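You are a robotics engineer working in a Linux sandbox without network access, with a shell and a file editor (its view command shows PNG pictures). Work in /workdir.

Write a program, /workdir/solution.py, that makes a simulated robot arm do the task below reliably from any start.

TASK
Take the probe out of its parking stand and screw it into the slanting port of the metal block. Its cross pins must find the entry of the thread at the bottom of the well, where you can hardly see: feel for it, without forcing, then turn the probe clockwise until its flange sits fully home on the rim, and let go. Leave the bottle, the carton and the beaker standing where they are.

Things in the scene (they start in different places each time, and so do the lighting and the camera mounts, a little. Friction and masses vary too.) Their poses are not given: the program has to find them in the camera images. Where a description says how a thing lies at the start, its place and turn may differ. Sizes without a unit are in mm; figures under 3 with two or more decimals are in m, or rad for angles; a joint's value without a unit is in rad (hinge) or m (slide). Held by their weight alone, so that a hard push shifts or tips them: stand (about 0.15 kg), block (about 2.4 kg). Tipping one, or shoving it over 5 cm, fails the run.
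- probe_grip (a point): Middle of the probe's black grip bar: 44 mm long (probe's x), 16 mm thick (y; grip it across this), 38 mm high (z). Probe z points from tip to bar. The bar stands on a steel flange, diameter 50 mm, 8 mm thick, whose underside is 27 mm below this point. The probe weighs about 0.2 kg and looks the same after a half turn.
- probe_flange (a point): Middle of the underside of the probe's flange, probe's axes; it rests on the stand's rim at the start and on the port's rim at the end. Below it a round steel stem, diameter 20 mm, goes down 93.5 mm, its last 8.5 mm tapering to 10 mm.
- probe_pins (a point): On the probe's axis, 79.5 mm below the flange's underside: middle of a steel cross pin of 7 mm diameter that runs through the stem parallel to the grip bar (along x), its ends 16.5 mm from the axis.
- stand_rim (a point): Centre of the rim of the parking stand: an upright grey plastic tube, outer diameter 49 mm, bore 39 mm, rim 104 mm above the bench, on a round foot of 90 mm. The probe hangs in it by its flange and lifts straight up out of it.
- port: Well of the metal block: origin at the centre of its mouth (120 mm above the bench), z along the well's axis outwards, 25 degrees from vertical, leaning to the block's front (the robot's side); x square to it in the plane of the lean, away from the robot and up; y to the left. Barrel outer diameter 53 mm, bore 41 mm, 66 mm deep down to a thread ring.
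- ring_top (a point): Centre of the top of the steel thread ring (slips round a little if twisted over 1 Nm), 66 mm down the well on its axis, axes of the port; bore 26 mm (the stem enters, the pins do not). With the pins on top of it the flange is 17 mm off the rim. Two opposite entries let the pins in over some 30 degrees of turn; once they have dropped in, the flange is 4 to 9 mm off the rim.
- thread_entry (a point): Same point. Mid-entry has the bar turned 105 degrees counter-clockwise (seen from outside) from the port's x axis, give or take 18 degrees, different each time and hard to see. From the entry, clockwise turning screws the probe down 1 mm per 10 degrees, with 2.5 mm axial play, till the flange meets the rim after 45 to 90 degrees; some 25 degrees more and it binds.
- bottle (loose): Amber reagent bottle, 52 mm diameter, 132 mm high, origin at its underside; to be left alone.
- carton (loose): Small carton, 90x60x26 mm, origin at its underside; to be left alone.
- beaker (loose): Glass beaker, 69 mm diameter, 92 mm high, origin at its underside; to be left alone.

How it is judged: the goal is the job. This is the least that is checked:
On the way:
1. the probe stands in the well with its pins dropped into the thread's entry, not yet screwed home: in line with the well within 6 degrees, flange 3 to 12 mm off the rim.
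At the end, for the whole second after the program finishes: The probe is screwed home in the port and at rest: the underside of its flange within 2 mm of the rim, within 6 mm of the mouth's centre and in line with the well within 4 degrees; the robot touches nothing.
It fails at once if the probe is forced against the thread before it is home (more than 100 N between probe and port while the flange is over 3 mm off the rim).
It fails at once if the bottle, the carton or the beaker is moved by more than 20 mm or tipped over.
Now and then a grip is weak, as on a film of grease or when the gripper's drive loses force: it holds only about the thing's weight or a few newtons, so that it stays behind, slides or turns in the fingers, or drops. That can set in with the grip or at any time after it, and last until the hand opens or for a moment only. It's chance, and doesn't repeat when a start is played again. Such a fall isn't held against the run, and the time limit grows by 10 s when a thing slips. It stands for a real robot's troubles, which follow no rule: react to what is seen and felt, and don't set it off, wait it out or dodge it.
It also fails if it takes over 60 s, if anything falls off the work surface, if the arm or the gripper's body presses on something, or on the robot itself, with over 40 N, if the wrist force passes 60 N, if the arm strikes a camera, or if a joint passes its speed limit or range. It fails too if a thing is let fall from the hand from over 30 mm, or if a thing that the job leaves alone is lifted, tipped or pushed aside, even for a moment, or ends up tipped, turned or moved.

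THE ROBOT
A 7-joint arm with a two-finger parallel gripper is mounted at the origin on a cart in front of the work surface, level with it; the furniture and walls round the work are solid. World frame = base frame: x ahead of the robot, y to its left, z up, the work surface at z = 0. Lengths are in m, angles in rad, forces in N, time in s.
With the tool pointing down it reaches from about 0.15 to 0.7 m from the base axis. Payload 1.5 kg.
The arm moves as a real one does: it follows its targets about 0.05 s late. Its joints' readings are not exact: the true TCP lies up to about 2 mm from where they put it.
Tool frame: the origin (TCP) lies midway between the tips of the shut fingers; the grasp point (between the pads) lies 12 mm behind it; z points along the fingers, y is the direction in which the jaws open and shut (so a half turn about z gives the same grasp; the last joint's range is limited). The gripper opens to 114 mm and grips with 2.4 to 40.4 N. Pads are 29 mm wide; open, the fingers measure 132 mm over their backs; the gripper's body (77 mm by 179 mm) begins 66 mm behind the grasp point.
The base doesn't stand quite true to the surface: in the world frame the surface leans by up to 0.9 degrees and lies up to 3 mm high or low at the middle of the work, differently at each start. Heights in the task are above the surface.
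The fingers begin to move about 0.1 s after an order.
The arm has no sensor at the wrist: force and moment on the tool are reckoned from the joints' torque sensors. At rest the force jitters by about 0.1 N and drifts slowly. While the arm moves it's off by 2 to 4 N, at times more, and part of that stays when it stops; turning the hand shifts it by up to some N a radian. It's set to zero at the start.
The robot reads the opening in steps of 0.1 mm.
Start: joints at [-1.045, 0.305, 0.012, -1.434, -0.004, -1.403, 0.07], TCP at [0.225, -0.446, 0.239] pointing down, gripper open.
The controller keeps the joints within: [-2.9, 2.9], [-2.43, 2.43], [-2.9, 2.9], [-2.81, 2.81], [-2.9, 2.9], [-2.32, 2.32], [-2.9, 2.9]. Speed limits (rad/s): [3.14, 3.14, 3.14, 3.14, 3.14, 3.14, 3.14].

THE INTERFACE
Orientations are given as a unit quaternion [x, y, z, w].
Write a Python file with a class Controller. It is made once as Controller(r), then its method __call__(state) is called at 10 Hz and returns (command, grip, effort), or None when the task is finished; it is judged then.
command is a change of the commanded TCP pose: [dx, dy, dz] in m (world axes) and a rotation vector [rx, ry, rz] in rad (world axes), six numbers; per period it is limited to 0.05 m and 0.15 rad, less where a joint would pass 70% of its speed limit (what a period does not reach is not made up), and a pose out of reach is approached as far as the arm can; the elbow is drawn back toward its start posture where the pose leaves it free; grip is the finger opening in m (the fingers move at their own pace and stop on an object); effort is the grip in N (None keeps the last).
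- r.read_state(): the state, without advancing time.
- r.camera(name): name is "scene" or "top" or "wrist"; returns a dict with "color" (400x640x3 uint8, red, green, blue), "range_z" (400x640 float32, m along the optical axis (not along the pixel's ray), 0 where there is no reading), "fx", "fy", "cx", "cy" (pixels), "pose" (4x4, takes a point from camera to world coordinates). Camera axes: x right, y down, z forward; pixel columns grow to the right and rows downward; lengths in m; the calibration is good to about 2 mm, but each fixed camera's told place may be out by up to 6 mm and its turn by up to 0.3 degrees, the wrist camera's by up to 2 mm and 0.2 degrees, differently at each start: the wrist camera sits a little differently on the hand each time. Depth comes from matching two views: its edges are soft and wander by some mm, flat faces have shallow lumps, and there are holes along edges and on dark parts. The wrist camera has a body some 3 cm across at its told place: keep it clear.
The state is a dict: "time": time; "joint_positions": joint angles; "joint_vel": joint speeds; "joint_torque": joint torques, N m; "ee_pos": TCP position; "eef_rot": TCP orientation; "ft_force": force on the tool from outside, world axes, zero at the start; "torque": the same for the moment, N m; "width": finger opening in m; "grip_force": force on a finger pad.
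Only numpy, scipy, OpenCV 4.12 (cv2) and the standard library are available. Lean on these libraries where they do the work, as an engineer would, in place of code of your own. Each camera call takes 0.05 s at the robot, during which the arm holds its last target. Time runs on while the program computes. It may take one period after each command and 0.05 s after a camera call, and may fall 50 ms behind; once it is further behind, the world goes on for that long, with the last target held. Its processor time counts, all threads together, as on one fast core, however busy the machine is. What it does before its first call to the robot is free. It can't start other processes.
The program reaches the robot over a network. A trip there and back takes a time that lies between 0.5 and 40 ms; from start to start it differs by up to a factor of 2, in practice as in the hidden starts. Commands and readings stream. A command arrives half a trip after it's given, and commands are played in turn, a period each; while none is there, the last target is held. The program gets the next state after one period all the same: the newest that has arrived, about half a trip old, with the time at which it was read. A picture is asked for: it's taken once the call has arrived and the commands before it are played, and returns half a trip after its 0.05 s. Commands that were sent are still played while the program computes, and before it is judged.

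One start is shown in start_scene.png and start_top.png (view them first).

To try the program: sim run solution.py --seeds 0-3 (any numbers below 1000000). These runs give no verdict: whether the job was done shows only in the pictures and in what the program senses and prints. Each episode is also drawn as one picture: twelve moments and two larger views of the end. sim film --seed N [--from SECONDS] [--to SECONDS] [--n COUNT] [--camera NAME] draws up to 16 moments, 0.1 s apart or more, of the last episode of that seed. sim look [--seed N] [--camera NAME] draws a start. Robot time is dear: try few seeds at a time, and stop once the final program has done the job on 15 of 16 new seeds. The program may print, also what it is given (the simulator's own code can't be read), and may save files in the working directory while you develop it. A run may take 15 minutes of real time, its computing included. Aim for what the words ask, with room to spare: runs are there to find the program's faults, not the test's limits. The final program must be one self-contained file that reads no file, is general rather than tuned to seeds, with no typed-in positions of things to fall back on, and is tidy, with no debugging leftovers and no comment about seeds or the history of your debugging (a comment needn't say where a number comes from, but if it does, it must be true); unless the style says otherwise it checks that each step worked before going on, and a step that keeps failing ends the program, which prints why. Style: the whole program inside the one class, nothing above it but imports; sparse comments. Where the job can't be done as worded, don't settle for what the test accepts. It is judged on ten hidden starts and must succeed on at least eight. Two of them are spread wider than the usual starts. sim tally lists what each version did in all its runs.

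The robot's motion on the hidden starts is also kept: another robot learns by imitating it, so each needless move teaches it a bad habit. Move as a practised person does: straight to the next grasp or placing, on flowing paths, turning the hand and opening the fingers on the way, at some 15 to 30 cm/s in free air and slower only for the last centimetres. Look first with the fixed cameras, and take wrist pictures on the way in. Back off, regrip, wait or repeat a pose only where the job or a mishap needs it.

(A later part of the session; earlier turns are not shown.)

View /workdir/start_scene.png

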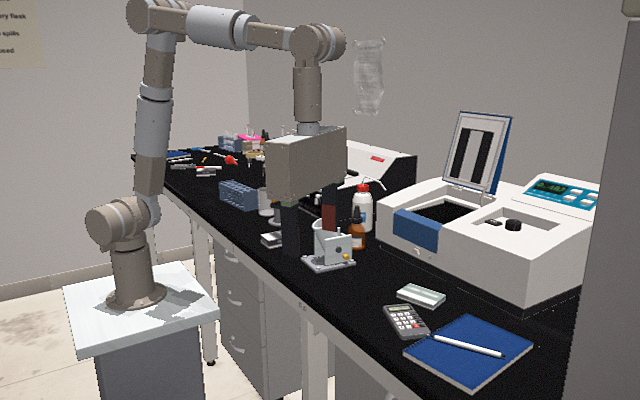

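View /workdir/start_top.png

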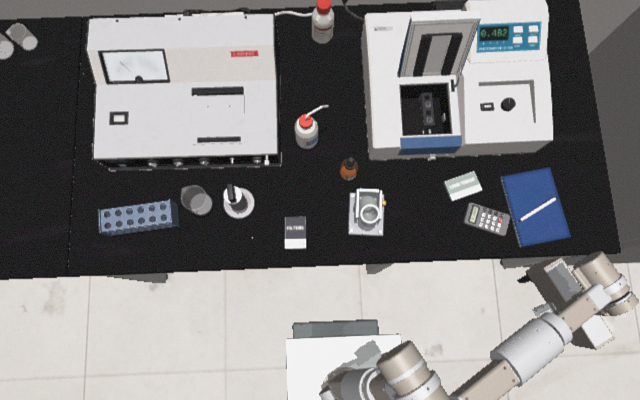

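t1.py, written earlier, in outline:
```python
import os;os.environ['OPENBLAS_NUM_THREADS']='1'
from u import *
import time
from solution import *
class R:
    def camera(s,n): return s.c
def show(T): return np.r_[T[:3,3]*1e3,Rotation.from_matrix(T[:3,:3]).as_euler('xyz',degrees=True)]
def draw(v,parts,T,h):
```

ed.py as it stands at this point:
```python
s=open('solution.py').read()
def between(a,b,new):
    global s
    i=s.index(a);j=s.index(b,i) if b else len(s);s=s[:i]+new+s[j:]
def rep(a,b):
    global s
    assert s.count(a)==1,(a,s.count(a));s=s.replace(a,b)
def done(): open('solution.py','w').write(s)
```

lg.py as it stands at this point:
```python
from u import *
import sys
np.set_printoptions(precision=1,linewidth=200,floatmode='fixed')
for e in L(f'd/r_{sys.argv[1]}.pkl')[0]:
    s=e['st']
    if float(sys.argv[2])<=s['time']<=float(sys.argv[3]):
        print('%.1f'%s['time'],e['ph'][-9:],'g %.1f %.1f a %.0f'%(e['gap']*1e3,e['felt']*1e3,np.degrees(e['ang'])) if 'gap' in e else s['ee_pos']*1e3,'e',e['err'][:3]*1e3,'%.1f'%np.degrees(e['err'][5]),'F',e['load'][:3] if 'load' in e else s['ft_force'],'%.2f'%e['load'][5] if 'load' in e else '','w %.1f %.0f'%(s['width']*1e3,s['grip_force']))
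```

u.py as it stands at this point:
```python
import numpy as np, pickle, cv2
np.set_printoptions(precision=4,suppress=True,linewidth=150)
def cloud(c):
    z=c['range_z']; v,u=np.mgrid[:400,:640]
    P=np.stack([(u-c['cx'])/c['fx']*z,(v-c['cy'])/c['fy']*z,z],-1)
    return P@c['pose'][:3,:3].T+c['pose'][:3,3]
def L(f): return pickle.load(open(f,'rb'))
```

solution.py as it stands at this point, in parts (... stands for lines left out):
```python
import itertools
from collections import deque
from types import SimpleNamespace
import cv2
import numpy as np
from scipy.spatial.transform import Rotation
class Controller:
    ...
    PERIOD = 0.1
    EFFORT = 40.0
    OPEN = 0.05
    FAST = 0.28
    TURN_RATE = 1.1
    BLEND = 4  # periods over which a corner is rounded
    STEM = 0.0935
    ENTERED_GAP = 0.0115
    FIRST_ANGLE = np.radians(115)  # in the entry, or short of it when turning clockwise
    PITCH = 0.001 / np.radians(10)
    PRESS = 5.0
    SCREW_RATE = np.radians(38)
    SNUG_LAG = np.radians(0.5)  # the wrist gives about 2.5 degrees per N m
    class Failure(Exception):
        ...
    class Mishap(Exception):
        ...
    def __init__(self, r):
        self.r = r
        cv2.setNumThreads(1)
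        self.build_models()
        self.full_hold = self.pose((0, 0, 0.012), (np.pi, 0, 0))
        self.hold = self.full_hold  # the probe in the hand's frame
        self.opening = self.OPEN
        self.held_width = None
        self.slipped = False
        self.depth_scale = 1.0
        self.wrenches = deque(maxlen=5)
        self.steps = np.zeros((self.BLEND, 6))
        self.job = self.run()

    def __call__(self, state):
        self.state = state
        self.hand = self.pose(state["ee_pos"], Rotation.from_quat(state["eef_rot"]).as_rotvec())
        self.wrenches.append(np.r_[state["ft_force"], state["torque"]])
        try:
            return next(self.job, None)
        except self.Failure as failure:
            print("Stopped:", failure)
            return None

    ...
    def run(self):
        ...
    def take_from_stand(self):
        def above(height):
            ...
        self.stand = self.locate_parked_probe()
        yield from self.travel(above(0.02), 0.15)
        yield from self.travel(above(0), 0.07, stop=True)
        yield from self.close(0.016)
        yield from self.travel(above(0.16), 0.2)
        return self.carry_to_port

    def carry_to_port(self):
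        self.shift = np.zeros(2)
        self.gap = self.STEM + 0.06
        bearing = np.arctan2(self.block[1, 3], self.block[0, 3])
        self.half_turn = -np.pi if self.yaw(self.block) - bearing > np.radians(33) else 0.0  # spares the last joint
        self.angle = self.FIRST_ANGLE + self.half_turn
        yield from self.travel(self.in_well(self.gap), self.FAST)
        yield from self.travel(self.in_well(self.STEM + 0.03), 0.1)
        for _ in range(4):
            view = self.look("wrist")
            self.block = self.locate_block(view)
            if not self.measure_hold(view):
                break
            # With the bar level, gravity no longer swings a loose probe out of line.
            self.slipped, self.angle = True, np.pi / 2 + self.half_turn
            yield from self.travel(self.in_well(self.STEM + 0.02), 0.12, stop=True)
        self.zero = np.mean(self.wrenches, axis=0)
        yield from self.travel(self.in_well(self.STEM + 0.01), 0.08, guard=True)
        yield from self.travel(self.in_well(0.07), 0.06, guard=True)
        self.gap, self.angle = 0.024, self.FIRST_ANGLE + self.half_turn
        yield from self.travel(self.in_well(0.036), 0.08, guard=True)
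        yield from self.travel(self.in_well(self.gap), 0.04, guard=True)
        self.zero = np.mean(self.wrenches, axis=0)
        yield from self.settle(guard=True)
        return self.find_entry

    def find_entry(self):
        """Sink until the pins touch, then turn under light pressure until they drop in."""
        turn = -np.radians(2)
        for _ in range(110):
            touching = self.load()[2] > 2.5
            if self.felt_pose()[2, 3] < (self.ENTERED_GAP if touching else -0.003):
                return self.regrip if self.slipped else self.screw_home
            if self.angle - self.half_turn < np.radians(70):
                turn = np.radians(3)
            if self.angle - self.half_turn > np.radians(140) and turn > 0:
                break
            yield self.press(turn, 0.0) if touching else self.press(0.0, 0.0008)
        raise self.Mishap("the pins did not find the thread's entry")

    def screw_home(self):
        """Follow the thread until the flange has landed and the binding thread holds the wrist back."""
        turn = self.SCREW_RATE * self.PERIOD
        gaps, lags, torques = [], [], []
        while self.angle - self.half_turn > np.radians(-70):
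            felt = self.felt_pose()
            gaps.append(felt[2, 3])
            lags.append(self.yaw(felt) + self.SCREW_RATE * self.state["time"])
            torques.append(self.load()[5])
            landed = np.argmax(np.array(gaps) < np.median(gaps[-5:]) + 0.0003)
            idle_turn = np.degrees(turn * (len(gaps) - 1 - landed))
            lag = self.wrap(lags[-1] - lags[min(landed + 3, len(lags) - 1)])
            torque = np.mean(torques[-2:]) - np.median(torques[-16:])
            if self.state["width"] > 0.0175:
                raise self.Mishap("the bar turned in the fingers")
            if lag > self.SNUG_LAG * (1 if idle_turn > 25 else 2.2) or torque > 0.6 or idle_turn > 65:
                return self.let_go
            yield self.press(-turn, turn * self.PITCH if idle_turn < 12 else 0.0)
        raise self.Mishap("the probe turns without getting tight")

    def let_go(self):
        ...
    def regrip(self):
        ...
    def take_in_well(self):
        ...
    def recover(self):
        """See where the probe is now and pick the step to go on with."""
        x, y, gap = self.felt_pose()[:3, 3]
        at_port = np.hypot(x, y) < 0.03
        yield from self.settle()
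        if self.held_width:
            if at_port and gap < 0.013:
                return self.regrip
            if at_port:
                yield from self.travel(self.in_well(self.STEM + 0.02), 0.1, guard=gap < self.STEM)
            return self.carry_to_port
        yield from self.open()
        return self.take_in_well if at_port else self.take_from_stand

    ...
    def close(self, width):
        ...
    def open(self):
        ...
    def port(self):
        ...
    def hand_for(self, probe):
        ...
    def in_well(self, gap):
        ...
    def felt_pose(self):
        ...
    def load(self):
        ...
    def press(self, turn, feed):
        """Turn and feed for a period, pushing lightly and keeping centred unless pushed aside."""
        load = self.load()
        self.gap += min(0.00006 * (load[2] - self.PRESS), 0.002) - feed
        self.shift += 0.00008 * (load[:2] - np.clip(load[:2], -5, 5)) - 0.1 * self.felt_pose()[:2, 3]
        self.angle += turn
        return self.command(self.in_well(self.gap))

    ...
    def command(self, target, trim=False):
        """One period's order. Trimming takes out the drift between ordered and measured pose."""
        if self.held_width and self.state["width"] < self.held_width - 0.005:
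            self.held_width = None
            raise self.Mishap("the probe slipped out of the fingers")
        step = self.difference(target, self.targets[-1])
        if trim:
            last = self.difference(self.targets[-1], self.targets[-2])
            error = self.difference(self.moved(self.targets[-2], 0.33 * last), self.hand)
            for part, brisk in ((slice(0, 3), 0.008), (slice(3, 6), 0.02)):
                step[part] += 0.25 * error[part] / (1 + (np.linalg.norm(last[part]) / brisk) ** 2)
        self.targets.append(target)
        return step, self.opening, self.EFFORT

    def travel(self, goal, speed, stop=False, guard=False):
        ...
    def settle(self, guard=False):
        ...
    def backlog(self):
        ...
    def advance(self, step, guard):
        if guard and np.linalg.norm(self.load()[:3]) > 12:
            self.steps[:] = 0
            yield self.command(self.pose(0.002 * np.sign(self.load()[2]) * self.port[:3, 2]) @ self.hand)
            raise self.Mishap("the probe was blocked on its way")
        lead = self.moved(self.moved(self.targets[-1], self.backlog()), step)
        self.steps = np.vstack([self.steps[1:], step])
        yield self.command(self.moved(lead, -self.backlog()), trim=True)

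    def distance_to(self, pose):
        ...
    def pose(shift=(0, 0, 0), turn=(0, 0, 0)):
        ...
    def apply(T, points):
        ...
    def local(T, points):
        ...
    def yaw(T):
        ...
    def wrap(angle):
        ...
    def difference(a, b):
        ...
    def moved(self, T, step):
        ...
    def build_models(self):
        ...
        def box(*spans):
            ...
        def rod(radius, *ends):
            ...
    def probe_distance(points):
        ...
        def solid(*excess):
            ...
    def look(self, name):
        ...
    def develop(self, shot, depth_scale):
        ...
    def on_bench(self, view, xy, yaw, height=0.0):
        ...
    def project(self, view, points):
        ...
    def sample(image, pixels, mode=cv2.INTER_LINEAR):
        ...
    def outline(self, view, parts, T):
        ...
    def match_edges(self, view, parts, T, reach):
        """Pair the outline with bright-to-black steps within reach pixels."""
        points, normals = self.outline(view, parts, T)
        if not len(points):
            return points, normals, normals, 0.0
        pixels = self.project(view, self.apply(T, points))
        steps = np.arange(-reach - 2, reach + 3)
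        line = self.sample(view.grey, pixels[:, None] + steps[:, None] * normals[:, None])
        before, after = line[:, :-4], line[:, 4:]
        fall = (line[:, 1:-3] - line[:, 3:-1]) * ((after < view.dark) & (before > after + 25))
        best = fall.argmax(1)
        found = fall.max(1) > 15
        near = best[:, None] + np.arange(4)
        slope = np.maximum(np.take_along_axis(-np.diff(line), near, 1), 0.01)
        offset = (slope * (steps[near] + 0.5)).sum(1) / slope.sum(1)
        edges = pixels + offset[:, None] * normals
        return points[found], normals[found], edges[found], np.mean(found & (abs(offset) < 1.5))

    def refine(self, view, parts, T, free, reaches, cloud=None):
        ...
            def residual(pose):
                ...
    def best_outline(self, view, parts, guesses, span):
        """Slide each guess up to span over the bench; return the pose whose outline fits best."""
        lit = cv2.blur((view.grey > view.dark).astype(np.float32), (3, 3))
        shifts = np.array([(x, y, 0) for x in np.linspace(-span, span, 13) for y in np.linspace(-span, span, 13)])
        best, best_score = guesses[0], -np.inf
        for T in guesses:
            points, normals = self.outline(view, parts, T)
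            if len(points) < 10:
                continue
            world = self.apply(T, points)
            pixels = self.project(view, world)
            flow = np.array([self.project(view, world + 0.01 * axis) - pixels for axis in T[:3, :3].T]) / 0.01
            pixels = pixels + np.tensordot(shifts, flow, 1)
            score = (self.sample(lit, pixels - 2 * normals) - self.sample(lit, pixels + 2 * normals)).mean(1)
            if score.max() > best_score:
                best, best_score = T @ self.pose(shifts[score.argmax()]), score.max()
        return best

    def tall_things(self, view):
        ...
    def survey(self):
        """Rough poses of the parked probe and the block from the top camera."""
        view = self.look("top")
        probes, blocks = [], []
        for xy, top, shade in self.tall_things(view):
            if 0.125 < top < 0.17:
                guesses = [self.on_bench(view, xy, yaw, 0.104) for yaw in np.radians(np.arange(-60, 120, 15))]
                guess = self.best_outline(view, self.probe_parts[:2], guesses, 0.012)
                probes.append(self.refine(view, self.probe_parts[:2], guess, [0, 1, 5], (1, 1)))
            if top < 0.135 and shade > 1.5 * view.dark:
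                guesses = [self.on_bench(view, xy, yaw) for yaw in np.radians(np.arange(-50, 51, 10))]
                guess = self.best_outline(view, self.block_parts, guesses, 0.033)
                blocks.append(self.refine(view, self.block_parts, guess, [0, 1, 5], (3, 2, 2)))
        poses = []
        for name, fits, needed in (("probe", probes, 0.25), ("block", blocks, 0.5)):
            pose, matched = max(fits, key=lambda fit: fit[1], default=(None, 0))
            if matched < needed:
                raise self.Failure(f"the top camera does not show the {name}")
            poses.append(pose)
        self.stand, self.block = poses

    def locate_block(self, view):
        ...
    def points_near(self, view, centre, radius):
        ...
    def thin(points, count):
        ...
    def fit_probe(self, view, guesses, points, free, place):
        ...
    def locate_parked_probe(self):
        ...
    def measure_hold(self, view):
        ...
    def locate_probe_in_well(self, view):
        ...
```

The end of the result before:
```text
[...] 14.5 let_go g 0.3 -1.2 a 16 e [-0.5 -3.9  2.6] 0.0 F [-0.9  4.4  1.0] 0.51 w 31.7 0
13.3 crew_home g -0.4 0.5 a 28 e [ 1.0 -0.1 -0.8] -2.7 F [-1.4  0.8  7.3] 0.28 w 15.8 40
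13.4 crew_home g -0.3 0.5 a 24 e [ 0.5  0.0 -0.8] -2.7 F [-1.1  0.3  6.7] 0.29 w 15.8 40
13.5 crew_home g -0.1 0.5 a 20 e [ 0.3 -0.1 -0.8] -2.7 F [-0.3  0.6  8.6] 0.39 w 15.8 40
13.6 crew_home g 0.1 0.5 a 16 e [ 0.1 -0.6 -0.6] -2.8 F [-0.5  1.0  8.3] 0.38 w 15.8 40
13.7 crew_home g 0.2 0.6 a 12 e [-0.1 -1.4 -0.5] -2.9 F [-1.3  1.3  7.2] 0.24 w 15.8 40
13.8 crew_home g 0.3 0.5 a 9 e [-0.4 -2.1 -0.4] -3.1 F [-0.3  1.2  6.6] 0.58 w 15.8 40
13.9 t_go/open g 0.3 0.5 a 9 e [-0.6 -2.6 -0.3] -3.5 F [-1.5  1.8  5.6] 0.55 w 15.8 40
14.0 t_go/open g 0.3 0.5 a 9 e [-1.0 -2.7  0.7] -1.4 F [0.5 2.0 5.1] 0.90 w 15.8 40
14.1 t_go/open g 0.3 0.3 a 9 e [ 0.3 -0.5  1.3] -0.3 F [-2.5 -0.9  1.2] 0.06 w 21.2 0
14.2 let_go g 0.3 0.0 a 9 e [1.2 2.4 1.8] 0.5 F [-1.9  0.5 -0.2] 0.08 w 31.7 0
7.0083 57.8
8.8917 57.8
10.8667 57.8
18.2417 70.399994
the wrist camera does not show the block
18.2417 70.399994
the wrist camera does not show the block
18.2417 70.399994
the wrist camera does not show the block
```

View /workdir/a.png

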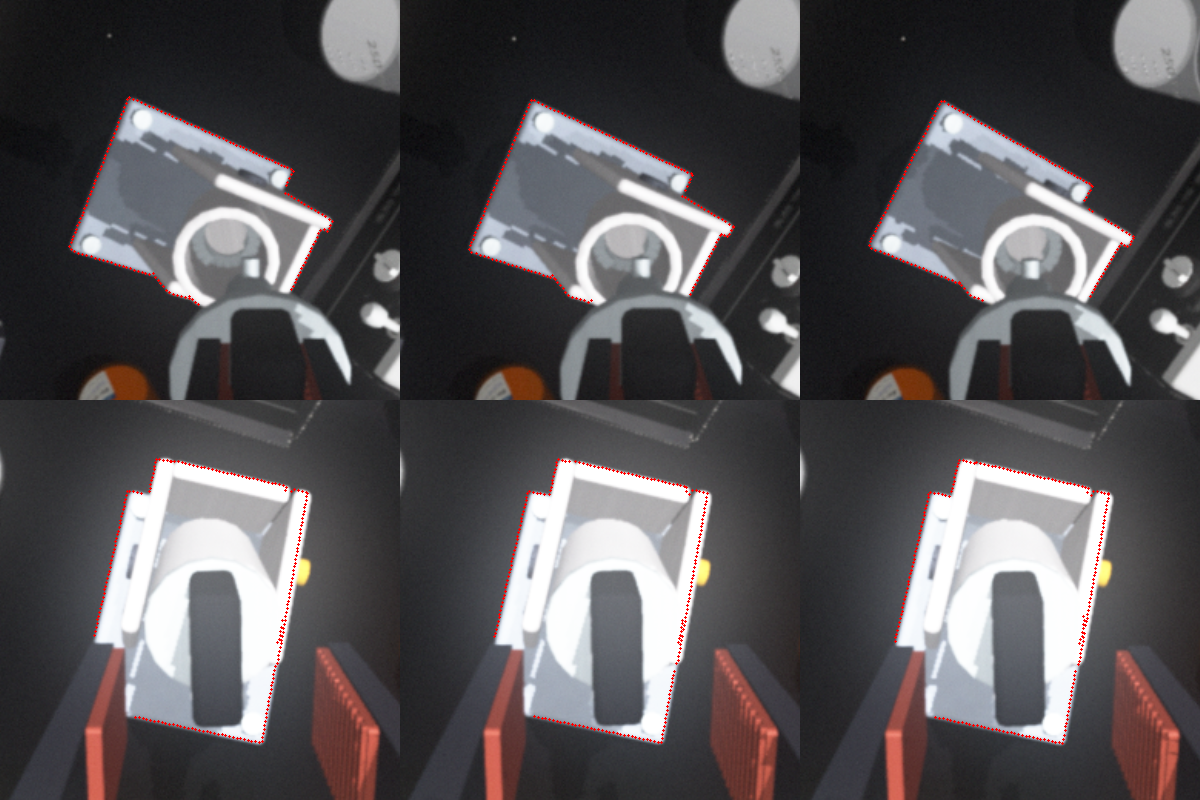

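```bash
cd /workdir; cat > t6.py <<'E'
from t1 import *
import glob
np.set_printoptions(precision=1,linewidth=250,floatmode='fixed')
log=L('d/r_0.22847.pkl')[0]
for a,e in zip(log,log[1:]):
    s=e['st']
    if 6.5<s['time']<8.1: print('%.2f'%s['time'],s['ee_pos']*1e3,e['err'][:3]*1e3,(s['joint_positions']-a['st']['joint_positions'])*1e3)
for f in sorted(glob.glob('d/r_*.pkl')):
    log,_,x=L(f);Rp=(x['block']@C.port_in_block)[:3,:3]
    E=np.array([(e['err'][:3]+np.cross(e['err'][3:],-.09*Rp[:,2]))@Rp for e in log if e['ph']=='carry_to_port' and 'load' in e][1:14])*1e3
    if len(E):print(f,'x',E[:,0],'y',E[:,1])
log=L('d/ex_0.221.pkl')[0]
for a,e in zip(log[148:166],log[149:]): print((e[1]-e[0]['ee_pos'])*1e3,(e[0]['joint_positions']-a[0]['joint_positions'])*1e3)
E
python3 t6.py
```

```text
6.51 [454.7 125.0 270.5] [-0.3  6.9 -0.8] [ 23.9  -6.2  -4.0 -10.7   4.6  22.2 -90.2]
6.61 [453.2 137.0 270.1] [-0.2  7.1 -0.7] [ 23.5  -4.6  -4.8  -8.6   6.8  21.3 -92.9]
6.71 [451.8 148.9 269.6] [-0.2  7.3 -0.6] [ 23.0  -3.0  -5.6  -6.5   8.9  20.0 -95.8]
6.81 [450.7 160.6 268.9] [ 0.8  4.9 -2.5] [ 21.6  -0.8  -6.0  -4.8  10.0  19.6 -90.8]
6.91 [450.9 168.8 267.5] [ 2.0  3.0 -5.9] [ 17.8   1.2  -7.8  -5.0   6.0  19.7 -66.5]
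7.01 [452.7 174.2 262.7] [ 2.9  1.1 -7.9] [ 13.8   8.0  -8.7  -6.8   2.1  21.9 -40.1]
7.19 [457.4 175.8 254.0] [ 1.3 -0.1 -7.7] [  8.9  14.1 -11.0 -12.1  -5.0  31.6 -16.5]
7.29 [459.8 174.5 244.0] [ 0.9  1.3 -5.3] [  6.9  14.3 -10.2 -12.7  -6.7  22.0   6.8]
7.39 [462.3 173.2 235.6] [-0.6  2.5 -3.9] [  7.1  11.7  -9.9 -12.2  -8.6  22.0   8.3]
7.49 [463.4 171.8 228.6] [-1.3  3.9 -2.8] [  8.3   8.4 -10.6 -11.5  -7.1  17.9   7.2]
7.59 [464.1 171.9 222.9] [-0.9  3.8 -2.8] [ 8.3  7.0 -7.7 -9.6 -6.1 15.9  5.7]
7.69 [464.6 174.6 217.6] [ 0.2  1.3 -2.9] [11.3  8.1 -6.7 -7.3 -4.7 15.6  4.4]
7.79 [465.6 177.3 212.5] [ 1.5 -1.1 -2.8] [11.6  9.4 -7.5 -5.3 -4.5 14.4  4.0]
7.89 [467.2 180.1 207.6] [ 2.2 -3.6 -3.0] [ 7.6 10.4 -4.1 -3.7 -4.4 14.1  4.1]
7.99 [469.5 180.3 203.4] [ 2.2 -3.5 -3.9] [ 6.5  9.6 -9.0 -1.9 -2.5 11.7  4.3]
8.09 [471.8 178.4 200.8] [-3.1  1.7  4.4] [ 2.8  6.1 -8.2 -1.8 -3.3  9.1  1.7]
d/r_0.20958.pkl x [-2.0  0.3  0.5  0.8  0.5  0.3  0.2  0.0 -0.2 -0.2 -0.2 -0.2 -0.1] y [0.8 0.5 0.5 0.5 0.6 0.6 0.5 0.5 0.4 0.3 0.2 0.2 0.1]
d/r_0.22287.pkl x [-1.4 -1.7 -2.2 -2.1 -1.6 -1.1 -0.9 -0.7 -0.6 -0.6 -1.0 -0.6 -0.3] y [ 4.4  1.9  0.1 -0.8  0.0  0.6  0.7  0.7  0.7  0.4  0.0  0.0  0.2]
d/r_0.22847.pkl x [-2.0 -1.1 -1.8 -1.9 -1.7 -0.9  0.2  0.5  0.1  2.5  0.4 -1.1 -2.5] y [-0.7  0.9  2.5  4.1  4.1  1.2 -1.4 -4.2 -4.0 -4.9 -3.2 -0.1  2.7]
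d/r_0.23956.pkl x [-1.9 -2.1 -2.7 -2.8 -1.9 -1.0 -0.5 -0.4 -0.4 -0.4 -0.3 -0.3 -0.2] y [ 3.7  2.0 -0.8 -4.3 -2.4 -0.3  0.8  1.2  1.0  0.7  0.4  0.2  0.1]
d/r_0.24067.pkl x [-2.8 -1.3 -1.3 -0.8 -0.7 -0.6 -0.5 -0.6 -0.7 -0.4 -0.3 -0.2 -0.2] y [ 1.6 -1.0 -1.4 -1.0 -0.2  0.4  0.8 -0.2 -1.4 -0.1  0.4  0.6  0.6]
d/r_0.24372.pkl x [-2.5 -0.6 -0.9 -0.9 -0.6 -0.3 -0.2 -0.1 -0.1 -0.1 -0.2 -0.1 -0.1] y [ 1.7 -0.2 -2.3 -4.8 -2.2 -0.4  0.7  1.4  1.3  1.0  0.8  0.6  0.3]
[ 1.3 16.2 -3.8] [ 28.2   4.7   1.8  -0.8  -9.4  10.8 -22.8]
[ 1.0 14.9 -2.7] [ 21.3   6.2  -4.2  -0.2  -8.5   7.7 -28.9]
[ 0.6 13.2 -2.0] [ 17.6   4.7  -5.8  -0.1  -6.3   7.2 -17.9]
[ 3.3  5.5 -1.3] [21.5  4.0  0.3  0.1 -5.1  5.3 -8.6]
[ 4.8  2.1 -0.7] [17.9  2.7 -8.1  0.0 -3.7  2.2 -7.4]
[ 4.2  4.0 -0.0] [ 11.8   1.9 -14.5   0.0  -2.6  -0.6  -1.1]
[ 2.4  6.0 -0.6] [  6.5   1.4 -12.2   2.2  -2.0   0.2   0.2]
[ 2.1  5.2 -1.1] [10.3  1.5 -9.1  2.5 -1.3  0.0  1.5]
[ 2.4  3.9 -1.6] [11.8  1.3 -8.3  2.1 -2.0 -0.4  1.5]
[ 2.2  3.7 -1.2] [10.3  1.3 -8.8  1.5 -1.5 -0.9  1.4]
[1.8 3.2 0.1] [10.9  1.1 -8.7  1.7 -1.3 -1.4  1.3]
[1.2 3.1 1.7] [ 9.8  0.1 -8.0  2.6 -0.7 -3.6  0.7]
[0.5 2.9 3.6] [10.1  0.0 -7.5  4.2 -0.1 -6.3  0.2]
[-0.1  2.9  5.4] [10.0 -0.8 -6.8  5.3  0.1 -8.7 -0.0]
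[-0.6  2.9  5.8] [ 10.0  -4.0  -6.3   6.6   0.4 -10.8   0.0]
[-0.7  2.8  5.8] [  9.9  -5.4  -5.7   7.4   1.8 -12.4   0.0]
[-0.7  2.8  5.6] [  9.7  -5.6  -5.2   8.0   1.7 -13.4  -0.9]
[-0.6  2.9  5.3] [  9.5  -5.4  -4.8   8.3   1.6 -13.9  -0.7]
```

```bash
cd /workdir; cat > e3.py <<'E'
from ed import *
between("    def carry_to_port","    def find_entry",'''    def carry_to_port(self):
        bearing = np.arctan2(self.block[1, 3], self.block[0, 3])
        self.half_turn = -np.pi if self.yaw(self.block) - bearing > np.radians(28) else 0.0  # spares the last joint
        self.angle, self.shift = self.FIRST_ANGLE + self.half_turn, np.zeros(2)
        yield from self.travel(self.in_well(self.STEM + 0.07), self.FAST)
        yield from self.travel(self.in_well(self.STEM + 0.05), 0.1)
        return self.enter_port

    def enter_port(self):
        self.shift = np.zeros(2)
        for _ in range(4):
            view = self.look("wrist")
            self.block = self.locate_block(view)
            if not self.measure_hold(view):
                break
            # With the bar level, gravity no longer swings a loose probe out of line.
            self.slipped, self.angle = True, np.pi / 2 + self.half_turn
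            yield from self.travel(self.in_well(self.STEM + 0.03), 0.12, stop=True)
        self.zero = np.mean(self.wrenches, axis=0)
        yield from self.travel(self.in_well(self.STEM + 0.03), 0.1)
        yield from self.travel(self.in_well(self.STEM - 0.004), 0.07, guard=True)
        for _ in range(12):  # the pins go in only once the arm runs true
            pins = [self.apply(hand @ self.hold, np.array([0, 0, -0.08])) for hand in self.hands]
            if np.hypot(*self.local(self.port, np.array(pins))[:, :2].T).max() < 0.002:
                break
            yield from self.advance(np.zeros(6), guard=True)
        self.zero = np.mean(self.wrenches, axis=0)
        yield from self.travel(self.in_well(0.074), 0.05, guard=True)
        self.gap, self.angle = 0.024, self.FIRST_ANGLE + self.half_turn
        yield from self.travel(self.in_well(0.036), 0.08, guard=True)
        yield from self.travel(self.in_well(self.gap), 0.04, guard=True)
        self.zero = np.mean(self.wrenches, axis=0)
        yield from self.settle(guard=True)
        return self.find_entry

''')
rep("""                yield from self.travel(self.in_well(self.STEM + 0.02), 0.1, guard=gap < self.STEM)
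""","""                yield from self.travel(self.in_well(self.STEM + 0.03), 0.1, stop=True, guard=gap < 0.03)
                return self.enter_port
""")
rep("np.linalg.norm(self.load()[:3]) > 12","np.any(abs(self.load()[:3]) > (12, 12, 8))")
rep("0.25 * error[part]","0.15 * error[part]")
rep("((after < view.dark) & (before > after + 25))","(before > after + 25)\n        fall *= np.where(after < view.dark, 1.0, 0.3 * (after < 0.62 * before))  # glare can lift the black")
rep("bright-to-black steps","steps from bright to dark")
rep("lit = cv2.blur((view.grey > view.dark).astype(np.float32), (3, 3))","light = np.log(cv2.blur(view.grey, (3, 3)) + 20)")
rep("score = (self.sample(lit, pixels - 2 * normals) - self.sample(lit, pixels + 2 * normals)).mean(1)","contrast = self.sample(light, pixels - 2 * normals) - self.sample(light, pixels + 2 * normals)\n            score = np.minimum(contrast, 0.7).mean(1)")
rep(" and shade > 1.5 * view.dark:"," and shade > view.dark:")
rep("lag = self.wrap(lags[-1] - lags[min(landed + 3, len(lags) - 1)])","lag = max((self.wrap(lags[-1] - earlier) for earlier in lags[landed + 3:]), default=0.0)")
rep("""        self.shift += 0.00008 * (load[:2] - np.clip(load[:2], -5, 5)) - 0.1 * self.felt_pose()[:2, 3]
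""","""        self.shift += 0.00008 * (load[:2] - np.clip(load[:2], -5, 5))
        if feed:
            self.shift = np.clip(self.shift - 0.1 * self.felt_pose()[:2, 3], -0.003, 0.003)
""")
done()
E
python3 e3.py; sed -i "s/if hasattr(s,'gap'): e.update(gap=s.gap/if hasattr(s,'angle'): e.update(gap=getattr(s,'gap',0)/" wrap.txt
cat > reg.py <<'E'
from t1 import *
import glob
np.set_printoptions(precision=1,linewidth=250,floatmode='fixed')
ms=[];o=C.refine
def rf(*a):
    T,m=o(*a);ms.append(round(float(m),2));return T,m
C.refine=rf
for f in sorted(glob.glob('d/r_*.pkl')):
    log,pics,x=L(f);C.hand_in_camera=x['hic'];C.depth_scale=1.;C.hold=C.full_hold
    try:
        _,r.c,C.state=pics[1];C.survey();print(f[4:-4],ms,end=' ');ms.clear();S,B=C.stand,C.block
        _,r.c,C.state=pics[2];print((show(C.locate_parked_probe())-show(S))[[0,1,5]],ms[-1],end=' ')
        _,r.c,C.state=pics[3];v=C.look('wrist');print((show(C.locate_block(v))-show(B))[[0,1,5]],ms[-1],end=' ');C.measure_hold(v);print(show(C.hold)[[0,2,4]],ms[-1],end=' ')
        _,r.c,C.state=pics[-1];C.block=x['block'];C.angle=log[-1]['ang'];v=C.look('wrist');C.block=C.locate_block(v);print(ms[-1],show(C.locate_probe_in_well(v))[:5],ms[-1])
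    except Exception as e: print(repr(e))
    ms.clear()
E
python3 reg.py; ./go 9; python3 lg.py 0.22847 6.8 9; python3 -c "
from u import *
import glob
for f in glob.glob('d/r_*'):
    log,_,x=L(f);B=x['block'];q=np.array([e['st']['joint_positions'][6] for e in log]);print(np.degrees(np.arctan2(B[1,0],B[0,0])-np.arctan2(B[1,3],B[0,3])).round(),q.min().round(2),q[-1].round(2),np.degrees(log[-1]['ang']).round())"
```

```text
0.20958 [0.77, 0.96, 0.96] [ 5.3  1.3 -0.3] 0.75 [ 9.0  0.1 -0.1] 0.99 [2.3 9.7 0.6] 0.47 0.98 [1.4 1.2 0.4 0.3 1.0] 0.56
0.21709 [0.94, 0.94, 0.74] [-0.4  2.0  2.6] 0.71 [-2.3  2.1  0.5] 0.98 [ 2.3 11.4  0.3] 0.34 0.91 [ 0.7  1.2  0.6 -0.9  0.5] 0.5
0.22074 [0.97, 0.73] [-3.3  5.9  0.5] 0.54 [-2.4  3.8  0.2] 0.99 [ 2.9 10.6  0.5] 0.45 0.97 [ 1.1  0.5  0.5 -0.8  0.2] 0.6
0.22264 [0.94, 0.65] [-10.4  -3.0  -0.2] 0.68 [-6.5  0.2 -0.0] 0.99 [1.3 9.9 0.4] 0.47 0.94 [1.1 0.9 0.2 0.4 0.9] 0.63
0.22287 [0.96, 0.77] [-1.8  4.6 -1.9] 0.68 [-0.0  4.0  0.5] 0.99 [1.4 9.8 0.2] 0.53 0.98 [ 1.2  0.4  0.4 -0.2 -0.0] 0.5
0.22847 [0.97, 0.67] [-9.4 -0.3 -2.8] 0.71 [-10.2  -1.1   0.4] 0.98 [-0.1 10.0  0.1] 0.47 0.86 [-0.0  0.7  0.6 -0.5  0.6] 0.48
0.23172 [0.77, 0.96] [-4.4  1.5 -0.5] 0.66 [-3.6 -2.6  0.1] 0.99 [ 2.6 10.1  0.4] 0.41 0.98 [ 1.6  0.5  0.5 -0.8  0.3] 0.62
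0.23956 [0.95, 0.73, 0.95] [-3.9  2.6 -3.2] 0.69 [-3.3  4.4 -0.1] 0.99 [ 1.3 10.5 -0.2] 0.53 0.94 [-2.1 -1.0  0.4 -0.3 -0.1] 0.61
0.24067 [0.95, 0.72, 0.93] [-9.1 -0.9  0.0] 0.76 [-5.6  0.6 -0.1] 0.99 [2.1 9.6 0.0] 0.49 0.98 [0.1 0.7 0.3 0.7 0.4] 0.51
0.24372 [0.96, 0.76] [-3.4  0.1  0.4] 0.55 [-1.6 -2.4  0.1] 1.0 [ 1.5 10.7  0.4] 0.55 0.93 [0.2 0.7 0.2 0.0 0.3] 0.49
0.25443 [0.94, 0.7] [ 0.7 -0.8  0.1] 0.78 [4.7 2.5 0.3] 0.99 [ 1.5 11.1  0.3] 0.47 0.94 [-1.4 -0.5  0.3 -0.7 -0.1] 0.57
0.25726 [0.67, 0.98] [ 1.4 -3.2  2.3] 0.73 [ 0.3 -8.9  0.1] 0.99 [ 1.9 10.9  0.2] 0.55 0.99 [-0.1  0.1  0.3 -0.5  0.7] 0.57
seed 9: stopped at 7.80 s: the program stopped with an error, or used up its computing time (7.8 s)
  peaks (forces smoothed over 0.04 s; joint_speed as a share of its limit): {'wrist_N': 3.06, 'joint_speed': 0.3}
  printed:
    Traceback (most recent call last):
      File "/workdir/dev.py", line 646, in __call__
        t=time.process_time();c=super().__call__(st);s.cpu=max(s.cpu,time.process_time()-t)
                                ~~~~~~~~~~~~~~~~^^^^
      File "/workdir/dev.py", line 56, in __call__
        return next(self.job, None)
      File "/workdir/dev.py", line 70, in run
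        step = yield from step()
               ^^^^^^^^^^^^^^^^^
      File "/workdir/dev.py", line 117, in enter_port
        pins = [self.apply(hand @ self.hold, np.array([0, 0, -0.08])) for hand in self.hands]
                                                                                  ^^^^^^^^^^
    AttributeError: 'Logged' object has no attribute 'hands'. Did you mean: 'hand'?
    tag 0.22847
      block [506.5, 181.4, -0.8, -0.2, 0.7, 8.0] m 0.99
      hold [0.8, 0.5, 10.7, 180.0, 0.3, 0.0] False m 0.50
1 run
6.8 y_to_port g 153.5 154.1 a 115 e [ 0.8  4.9 -2.5] 3.0 F [-3.9 -0.5 -3.5]  w 15.8 40
6.9 y_to_port g 153.5 152.4 a 115 e [ 2.0  3.0 -5.9] 1.9 F [-2.9 -0.3 -3.4]  w 15.8 40
7.0 y_to_port g 153.5 143.8 a 115 e [ 2.9  1.1 -7.9] 0.8 F [-1.3  0.8  0.1] -0.12 w 15.8 40
7.2 y_to_port g 153.5 134.0 a 115 e [ 1.3 -0.1 -7.7] -0.4 F [1.0 0.0 0.3] -0.01 w 15.8 40
7.3 y_to_port g 153.5 123.9 a 115 e [ 0.9  1.3 -5.3] -0.1 F [ 0.4  0.4 -0.2] 0.06 w 15.8 40
7.4 y_to_port g 153.5 115.3 a 115 e [-0.6  2.5 -3.9] 0.1 F [0.4 0.5 0.2] -0.01 w 15.8 40
7.5 y_to_port g 153.5 108.6 a 115 e [-1.3  3.9 -2.8] 0.3 F [-0.6 -0.2  0.4] -0.06 w 15.8 40
7.6 y_to_port g 153.5 103.1 a 115 e [-0.9  3.8 -2.8] 0.3 F [ 0.7 -0.8  0.1] 0.06 w 15.8 40
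7.7 y_to_port g 153.5 97.9 a 115 e [ 0.2  1.3 -2.9] -0.0 F [1.3 0.6 0.6] 0.10 w 15.8 40
7.8 y_to_port g 153.5 92.7 a 115 e [ 1.5 -1.1 -2.8] -0.3 F [-1.0 -0.6 -0.2] -0.09 w 15.8 40
7.9 y_to_port g 153.5 87.4 a 115 e [ 2.2 -3.6 -3.0] -0.6 F [-0.1  0.5 -0.8] -0.05 w 15.8 40
8.0 y_to_port g 24.0 82.7 a 115 e [ 2.2 -3.5 -3.9] -0.4 F [-1.6  0.7 11.9] -0.04 w 15.8 40
8.1 recover g 24.0 79.4 a 115 e [-3.1  1.7  4.4] 0.2 F [ 1.0  1.8 -3.3] -0.02 w 15.8 40
8.2 recover g 24.0 81.2 a 115 e [-0.5  5.0  6.5] 0.3 F [-1.4  1.0  1.0] -0.15 w 15.8 40
8.3 recover g 24.0 84.5 a 115 e [0.3 0.2 8.2] -0.0 F [-0.1 -0.4 -2.2] 0.03 w 15.8 40
8.4 y_to_port g 153.5 92.4 a 115 e [-0.4 -4.5  6.9] -0.4 F [-0.4  2.2 -0.9] -0.05 w 15.8 40
8.5 y_to_port g 153.5 102.6 a 115 e [-2.9 -3.1  8.1] -0.3 F [-0.3  0.4 -0.8] -0.06 w 15.8 40
8.6 y_to_port g 153.5 116.2 a 115 e [-4.9 -0.4  8.7] 0.1 F [ 1.0  1.8 -0.3] 0.04 w 15.8 40
8.7 y_to_port g 153.5 130.3 a 115 e [-4.4  2.3  4.4] 0.4 F [ 1.0 -0.4  0.7] 0.07 w 15.8 40
8.8 y_to_port g 153.5 139.1 a 115 e [-2.8  2.0  0.9] 0.3 F [-0.2  0.9  0.5] -0.08 w 15.8 40
8.9 y_to_port g 153.5 142.2 a 115 e [ 0.0 -0.2 -4.1] -0.0 F [ 1.6 -0.7 -0.6] 0.12 w 15.8 40
14.0 -2.48 -0.73 16.0
10.0 -2.26 -0.57 17.0
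-38.0 -0.75 1.24 1.0
-1.0 -1.92 0.36 -16.0
-2.0 -1.8 0.19 3.0
-28.0 -1.02 0.91 9.0
24.0 -2.76 -0.52 -10.0
7.0 -2.19 -0.42 13.0
-16.0 -1.51 0.31 12.0
-22.0 -1.22 0.34 21.0
8.0 -2.22 -0.4 9.0
8.0 -2.19 0.03 -10.0
```

```bash
cd /workdir; cat > e4.py <<'E'
from ed import *
rep("        self.wrenches = deque(maxlen=5)\n","        self.hands, self.wrenches = deque(maxlen=2), deque(maxlen=5)\n")
rep("        self.wrenches.append(","        self.hands.append(self.hand)\n        self.wrenches.append(")
rep("np.radians(28)","np.radians(26)")
done()
E
grep -c self.hands solution.py; python3 e4.py; ./go 9; python3 lg.py 0.22847 6.8 9
cat > inj <<'E'
#!/bin/bash
# seed phase delay duration grip effort
cat > i.txt <<F
class Inj(Logged):
    n=0;over=False
    def inject(s,c,ph):
        if s.n or ph.startswith('$2') and s.held_width: s.n+=1
        if s.n>$3 and c[1]>0: s.over=True
        if $3<s.n<=$3+$4 and not s.over: return c[0],$5,$6
        return c
Controller=Inj
F
./go $1 i.txt
E
chmod +x inj; ./inj 12 take_from_stand 0 5 0.018 40; ./inj 13 carry 3 999 0 2.4; ./inj 14 enter_port 13 3 0.019 40; ./inj 15-16 carry 9 3 0.02 40
```

```text
1
seed 9: ran (16.07 s)
  peaks (forces smoothed over 0.04 s; joint_speed as a share of its limit): {'wrist_N': 8.03, 'joint_speed': 0.36}
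  printed:
    tag 0.22847
      block [506.5, 181.4, -0.8, -0.2, 0.7, 8.0] m 0.99
      hold [0.8, 0.5, 10.7, 180.0, 0.3, 0.0] False m 0.50
      block [506.5, 179.6, -0.7, -0.2, 0.7, 8.0] m 0.94
      well [0.7, 2.6, 0.4, 0.3, -0.0, 7.0] m 0.49
    The probe is home.
    0.0 take_from_stand | 3.0 close | 3.5 take_from_stand | 4.3 carry_to_port [122.6 115] | 7.0 enter_port [158.4 115] | 9.2 find_entry [24.4 115] | 10.8 screw_home [7.3 111] | 13.7 open [0.7 5] | 14.0 let_go [-0.0 5] | 14.7  [58.4 5]
    scale 1.0043 Mz 0.67 q7 1.51 stand [480.4, -118.3, 105.6, -0.6, 0.5, -29.6] cpu 0.045
1 run
6.8 y_to_port g 0.0 164.3 a 115 e [ 0.0  6.9 -0.5] 4.2 F [-3.9 -0.9 -3.4]  w 15.8 40
6.9 y_to_port g 0.0 163.8 a 115 e [ 1.0  4.6 -2.4] 3.1 F [-2.7 -0.1 -3.9]  w 15.8 40
7.0 nter_port g 0.0 158.4 a 115 e [ 2.3  2.7 -5.8] 2.0 F [-1.2  0.7  0.0] -0.12 w 15.8 40
7.2 nter_port g 0.0 152.8 a 115 e [ 1.1  1.1 -7.9] 1.0 F [ 1.0 -0.1  0.3] -0.03 w 15.8 40
7.3 nter_port g 0.0 143.7 a 115 e [ 0.8  1.7 -7.9] 0.2 F [0.7 0.3 0.4] 0.05 w 15.8 40
7.4 nter_port g 0.0 133.5 a 115 e [ 0.3  2.4 -5.9] 0.1 F [0.1 0.6 0.3] -0.02 w 15.8 40
7.5 nter_port g 0.0 124.8 a 115 e [-0.4  2.6 -4.8] 0.1 F [-0.5 -0.1  0.7] -0.07 w 15.8 40
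7.6 nter_port g 0.0 117.3 a 115 e [ 0.2  2.4 -4.1] 0.0 F [ 0.4 -0.6  0.1] 0.04 w 15.8 40
7.7 nter_port g 0.0 110.4 a 115 e [ 0.9  1.5 -3.7] -0.1 F [1.1 0.7 0.8] 0.08 w 15.8 40
7.8 nter_port g 0.0 103.7 a 115 e [ 1.0  0.6 -3.9] -0.2 F [-1.1 -0.4 -0.4] -0.10 w 15.8 40
7.9 nter_port g 0.0 97.1 a 115 e [ 1.1  0.1 -3.6] -0.2 F [-0.3  0.7 -1.0] -0.05 w 15.8 40
8.0 nter_port g 0.0 90.8 a 115 e [ 1.1 -0.2 -3.4] -0.2 F [-0.3 -0.1  0.1] -0.04 w 15.8 40
8.1 nter_port g 24.0 85.0 a 115 e [ 1.1 -0.5 -3.1] -0.2 F [ 0.1 -0.0 -0.8] -0.00 w 15.8 40
8.2 nter_port g 24.0 79.5 a 115 e [ 1.3 -1.0 -3.3] -0.3 F [-1.3  0.8  1.3] -0.16 w 15.8 40
8.3 nter_port g 24.0 73.7 a 115 e [ 1.8 -2.0 -3.8] -0.4 F [ 0.2 -0.3 -1.2] 0.02 w 15.8 40
8.4 nter_port g 24.0 67.3 a 115 e [ 2.1 -2.0 -4.3] -0.3 F [-0.1  1.0  0.1] -0.05 w 15.8 40
8.5 nter_port g 24.0 60.0 a 115 e [ 2.1 -0.9 -4.6] -0.2 F [-0.3 -0.3  0.3] -0.03 w 15.8 40
8.6 nter_port g 24.0 52.3 a 115 e [ 1.9 -0.1 -4.5] -0.1 F [1.1 1.9 0.5] 0.06 w 15.8 40
8.7 nter_port g 24.0 44.8 a 115 e [ 1.5  0.4 -3.8] 0.0 F [1.0 0.1 0.1] 0.09 w 15.8 40
8.8 nter_port g 24.0 38.4 a 115 e [ 1.2  0.7 -3.3] 0.1 F [-0.1  1.0  0.3] -0.06 w 15.8 40
8.9 nter_port g 24.0 32.9 a 115 e [ 0.9  0.8 -2.7] 0.1 F [ 1.1 -0.5 -1.0] 0.10 w 15.8 40
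9.0 nter_port g 24.0 28.6 a 115 e [ 0.4  0.8 -1.5] 0.1 F [-0.0 -0.5 -2.1] 0.03 w 15.8 40
seed 12: ran (20.16 s)
  peaks (forces smoothed over 0.04 s; joint_speed as a share of its limit): {'wrist_N': 8.05, 'joint_speed': 0.32}
  printed:
    tag 0.20739
    Recovering: the probe slipped out of the fingers
      block [558.4, 28.7, 3.0, -0.4, -0.4, -9.2] m 0.99
      hold [1.1, -0.5, 11.7, 180.0, -0.2, 0.0] False m 0.49
      block [559.7, 29.2, 3.8, -0.1, -0.4, -9.3] m 0.98
      well [0.3, 0.0, 0.3, -0.6, -0.2, -3.0] m 0.56
    The probe is home.
    0.0 take_from_stand | 3.0 close | 3.5 take_from_stand | 4.3 recover [73.0 115] | 4.6 open [102.7 115] | 5.1 take_from_stand [105.2 115] | 6.9 close [-27.7 115] | 7.4 take_from_stand [-28.6 115] | 8.2 carry_to_port [73.2 115] | 10.8 enter_port [161.4 115] | 13.1 find_entry [24.5 115] | 14.6 screw_home [9.2 111] | 17.8 open [0.6 -7] | 18.1 let_go [-0.5 -7] | 18.8  [57.8 -7]
    scale 0.9972 Mz 0.78 q7 1.48 stand [554.9, -194.7, 109.9, 0.1, -0.5, -42.6] cpu 0.064
1 run
seed 13: ran (22.99 s)
  peaks (forces smoothed over 0.04 s; joint_speed as a share of its limit): {'wrist_N': 13.4, 'joint_speed': 0.54}
  printed:
    tag 0.25255
      block [494.6, 108.0, 1.9, 0.2, 0.6, -6.8] m 0.99
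      hold [2.6, 0.7, 10.2, 180.0, 0.1, 0.0] False m 0.50
    Recovering: the bar turned in the fingers
      well [-1.2, -1.5, 0.2, -0.2, -0.5, 2.1] m 0.36
      block [492.0, 108.6, 1.5, -0.0, 0.7, -15.4] m 0.75
      well [-6.4, -0.3, 0.7, -0.2, -1.7, -8.9] m 0.51
    Recovering: the flange does not sit squarely on the rim
      well [-6.2, -0.3, 0.6, -0.1, -2.1, -8.8] m 0.53
    Recovering: the probe turns without getting tight
    Recovering: the probe's outline is not to be seen in the well
    Stopped: too many mishaps, the last being that the probe's outline is not to be seen in the well
    0.0 take_from_stand | 3.2 close | 3.7 take_from_stand | 4.5 carry_to_port [62.2 115] | 6.9 enter_port [162.1 115] | 9.2 find_entry [24.7 115] | 10.8 screw_home [7.9 111] | 13.9 open [-3.3 -3] | 14.2 take_in_well [-5.0 -3] | 14.6 close [-1.0 -3] | 15.1 take_in_well [0.8 2] | 15.5 screw_home [0.9 -2] | 16.3 open [1.2 -28] | 16.6 let_go [0.3 -28] | 17.3 take_in_well [56.3 -28] | 18.4 close [1.1 -28] | 18.9 take_in_well [-0.4 -9] | 19.6 screw_home [0.0 -13] | 21.2 open [-2.4 -73] | 21.6  [-3.1 -73]
    scale 0.9997 Mz 0.90 q7 2.19 stand [534.1, -81.3, 105.3, -0.2, 0.7, -27.1] cpu 0.078
1 run
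seed 14: ran (17.97 s)
  peaks (forces smoothed over 0.04 s; joint_speed as a share of its limit): {'wrist_N': 25.27, 'joint_speed': 0.41}
  printed:
    tag 0.20689
      block [458.1, 211.1, -1.1, -0.5, -0.2, 10.2] m 1.00
      hold [2.9, 0.1, 10.2, 180.0, 0.5, 0.0] False m 0.45
    Recovering: the probe slipped out of the fingers
      well [-11.7, 0.4, 5.3, -6.8, 7.1, 126.8] m 0.49
    Recovering: the fingers missed the grip bar
      well [-9.0, -3.3, 3.0, -7.0, -1.7, 75.6] m 0.39
      block [457.5, 211.4, -1.2, -0.3, -0.1, 10.2] m 0.95
      well [0.1, 0.7, 0.5, -0.3, 0.9, 15.9] m 0.68
    The probe is home.
    0.0 take_from_stand | 3.1 close | 3.6 take_from_stand | 4.4 carry_to_port [112.6 115] | 6.3 enter_port [174.7 115] | 8.3 open [42.3 115] | 8.8 take_in_well [40.2 115] | 9.9 close [5.7 115] | 11.4 take_in_well [5.2 115] | 12.7 close [0.9 115] | 13.2 take_in_well [3.7 76] | 13.9 screw_home [4.1 72] | 15.6 open [1.7 11] | 15.9 let_go [1.3 11] | 16.6  [59.7 11]
    scale 1.0027 Mz 0.36 q7 1.41 stand [438.8, -105.8, 105.3, -0.2, -0.1, 20.9] cpu 0.054
1 run
seed 15: ran (12.37 s)
  peaks (forces smoothed over 0.04 s; joint_speed as a share of its limit): {'wrist_N': 3.11, 'joint_speed': 0.64}
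  printed:
    tag 0.21650
    Recovering: the probe slipped out of the fingers
    Recovering: the probe is not to be seen in its stand
    Recovering: the probe is not to be seen in its stand
    Recovering: the probe is not to be seen in its stand
    Stopped: too many mishaps, the last being that the probe is not to be seen in its stand
    0.0 take_from_stand | 3.9 close | 4.4 take_from_stand | 5.2 carry_to_port [125.7 115] | 6.7 recover [166.4 115] | 7.0 open [166.4 115] | 7.5 take_from_stand [165.3 115] | 9.3 recover [125.5 115] | 9.7 take_from_stand [91.2 115] | 11.0  [87.9 115]
    scale 1.0006 Mz 0.00 q7 1.85 stand [448.9, 178.1, 105.1, 0.7, 0.2, 4.5] cpu 0.069
seed 16: ran (11.66 s)
  peaks (forces smoothed over 0.04 s; joint_speed as a share of its limit): {'wrist_N': 3.06, 'joint_speed': 0.22}
  printed:
    tag 0.21739
    Recovering: the probe slipped out of the fingers
    Recovering: the probe is not to be seen in its stand
    Recovering: the probe is not to be seen in its stand
    Recovering: the probe is not to be seen in its stand
    Stopped: too many mishaps, the last being that the probe is not to be seen in its stand
    0.0 take_from_stand | 3.2 close | 3.7 take_from_stand | 4.5 carry_to_port [21.6 115] | 6.0 recover [127.1 115] | 6.3 open [136.2 115] | 6.8 take_from_stand [135.0 115] | 8.6 recover [21.9 115] | 8.9 take_from_stand [-10.8 115] | 10.3  [-13.4 115]
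    scale 0.9992 Mz 0.00 q7 0.60 stand [560.8, -132.2, 109.6, -0.4, 0.3, -16.6] cpu 0.052
2 run
```

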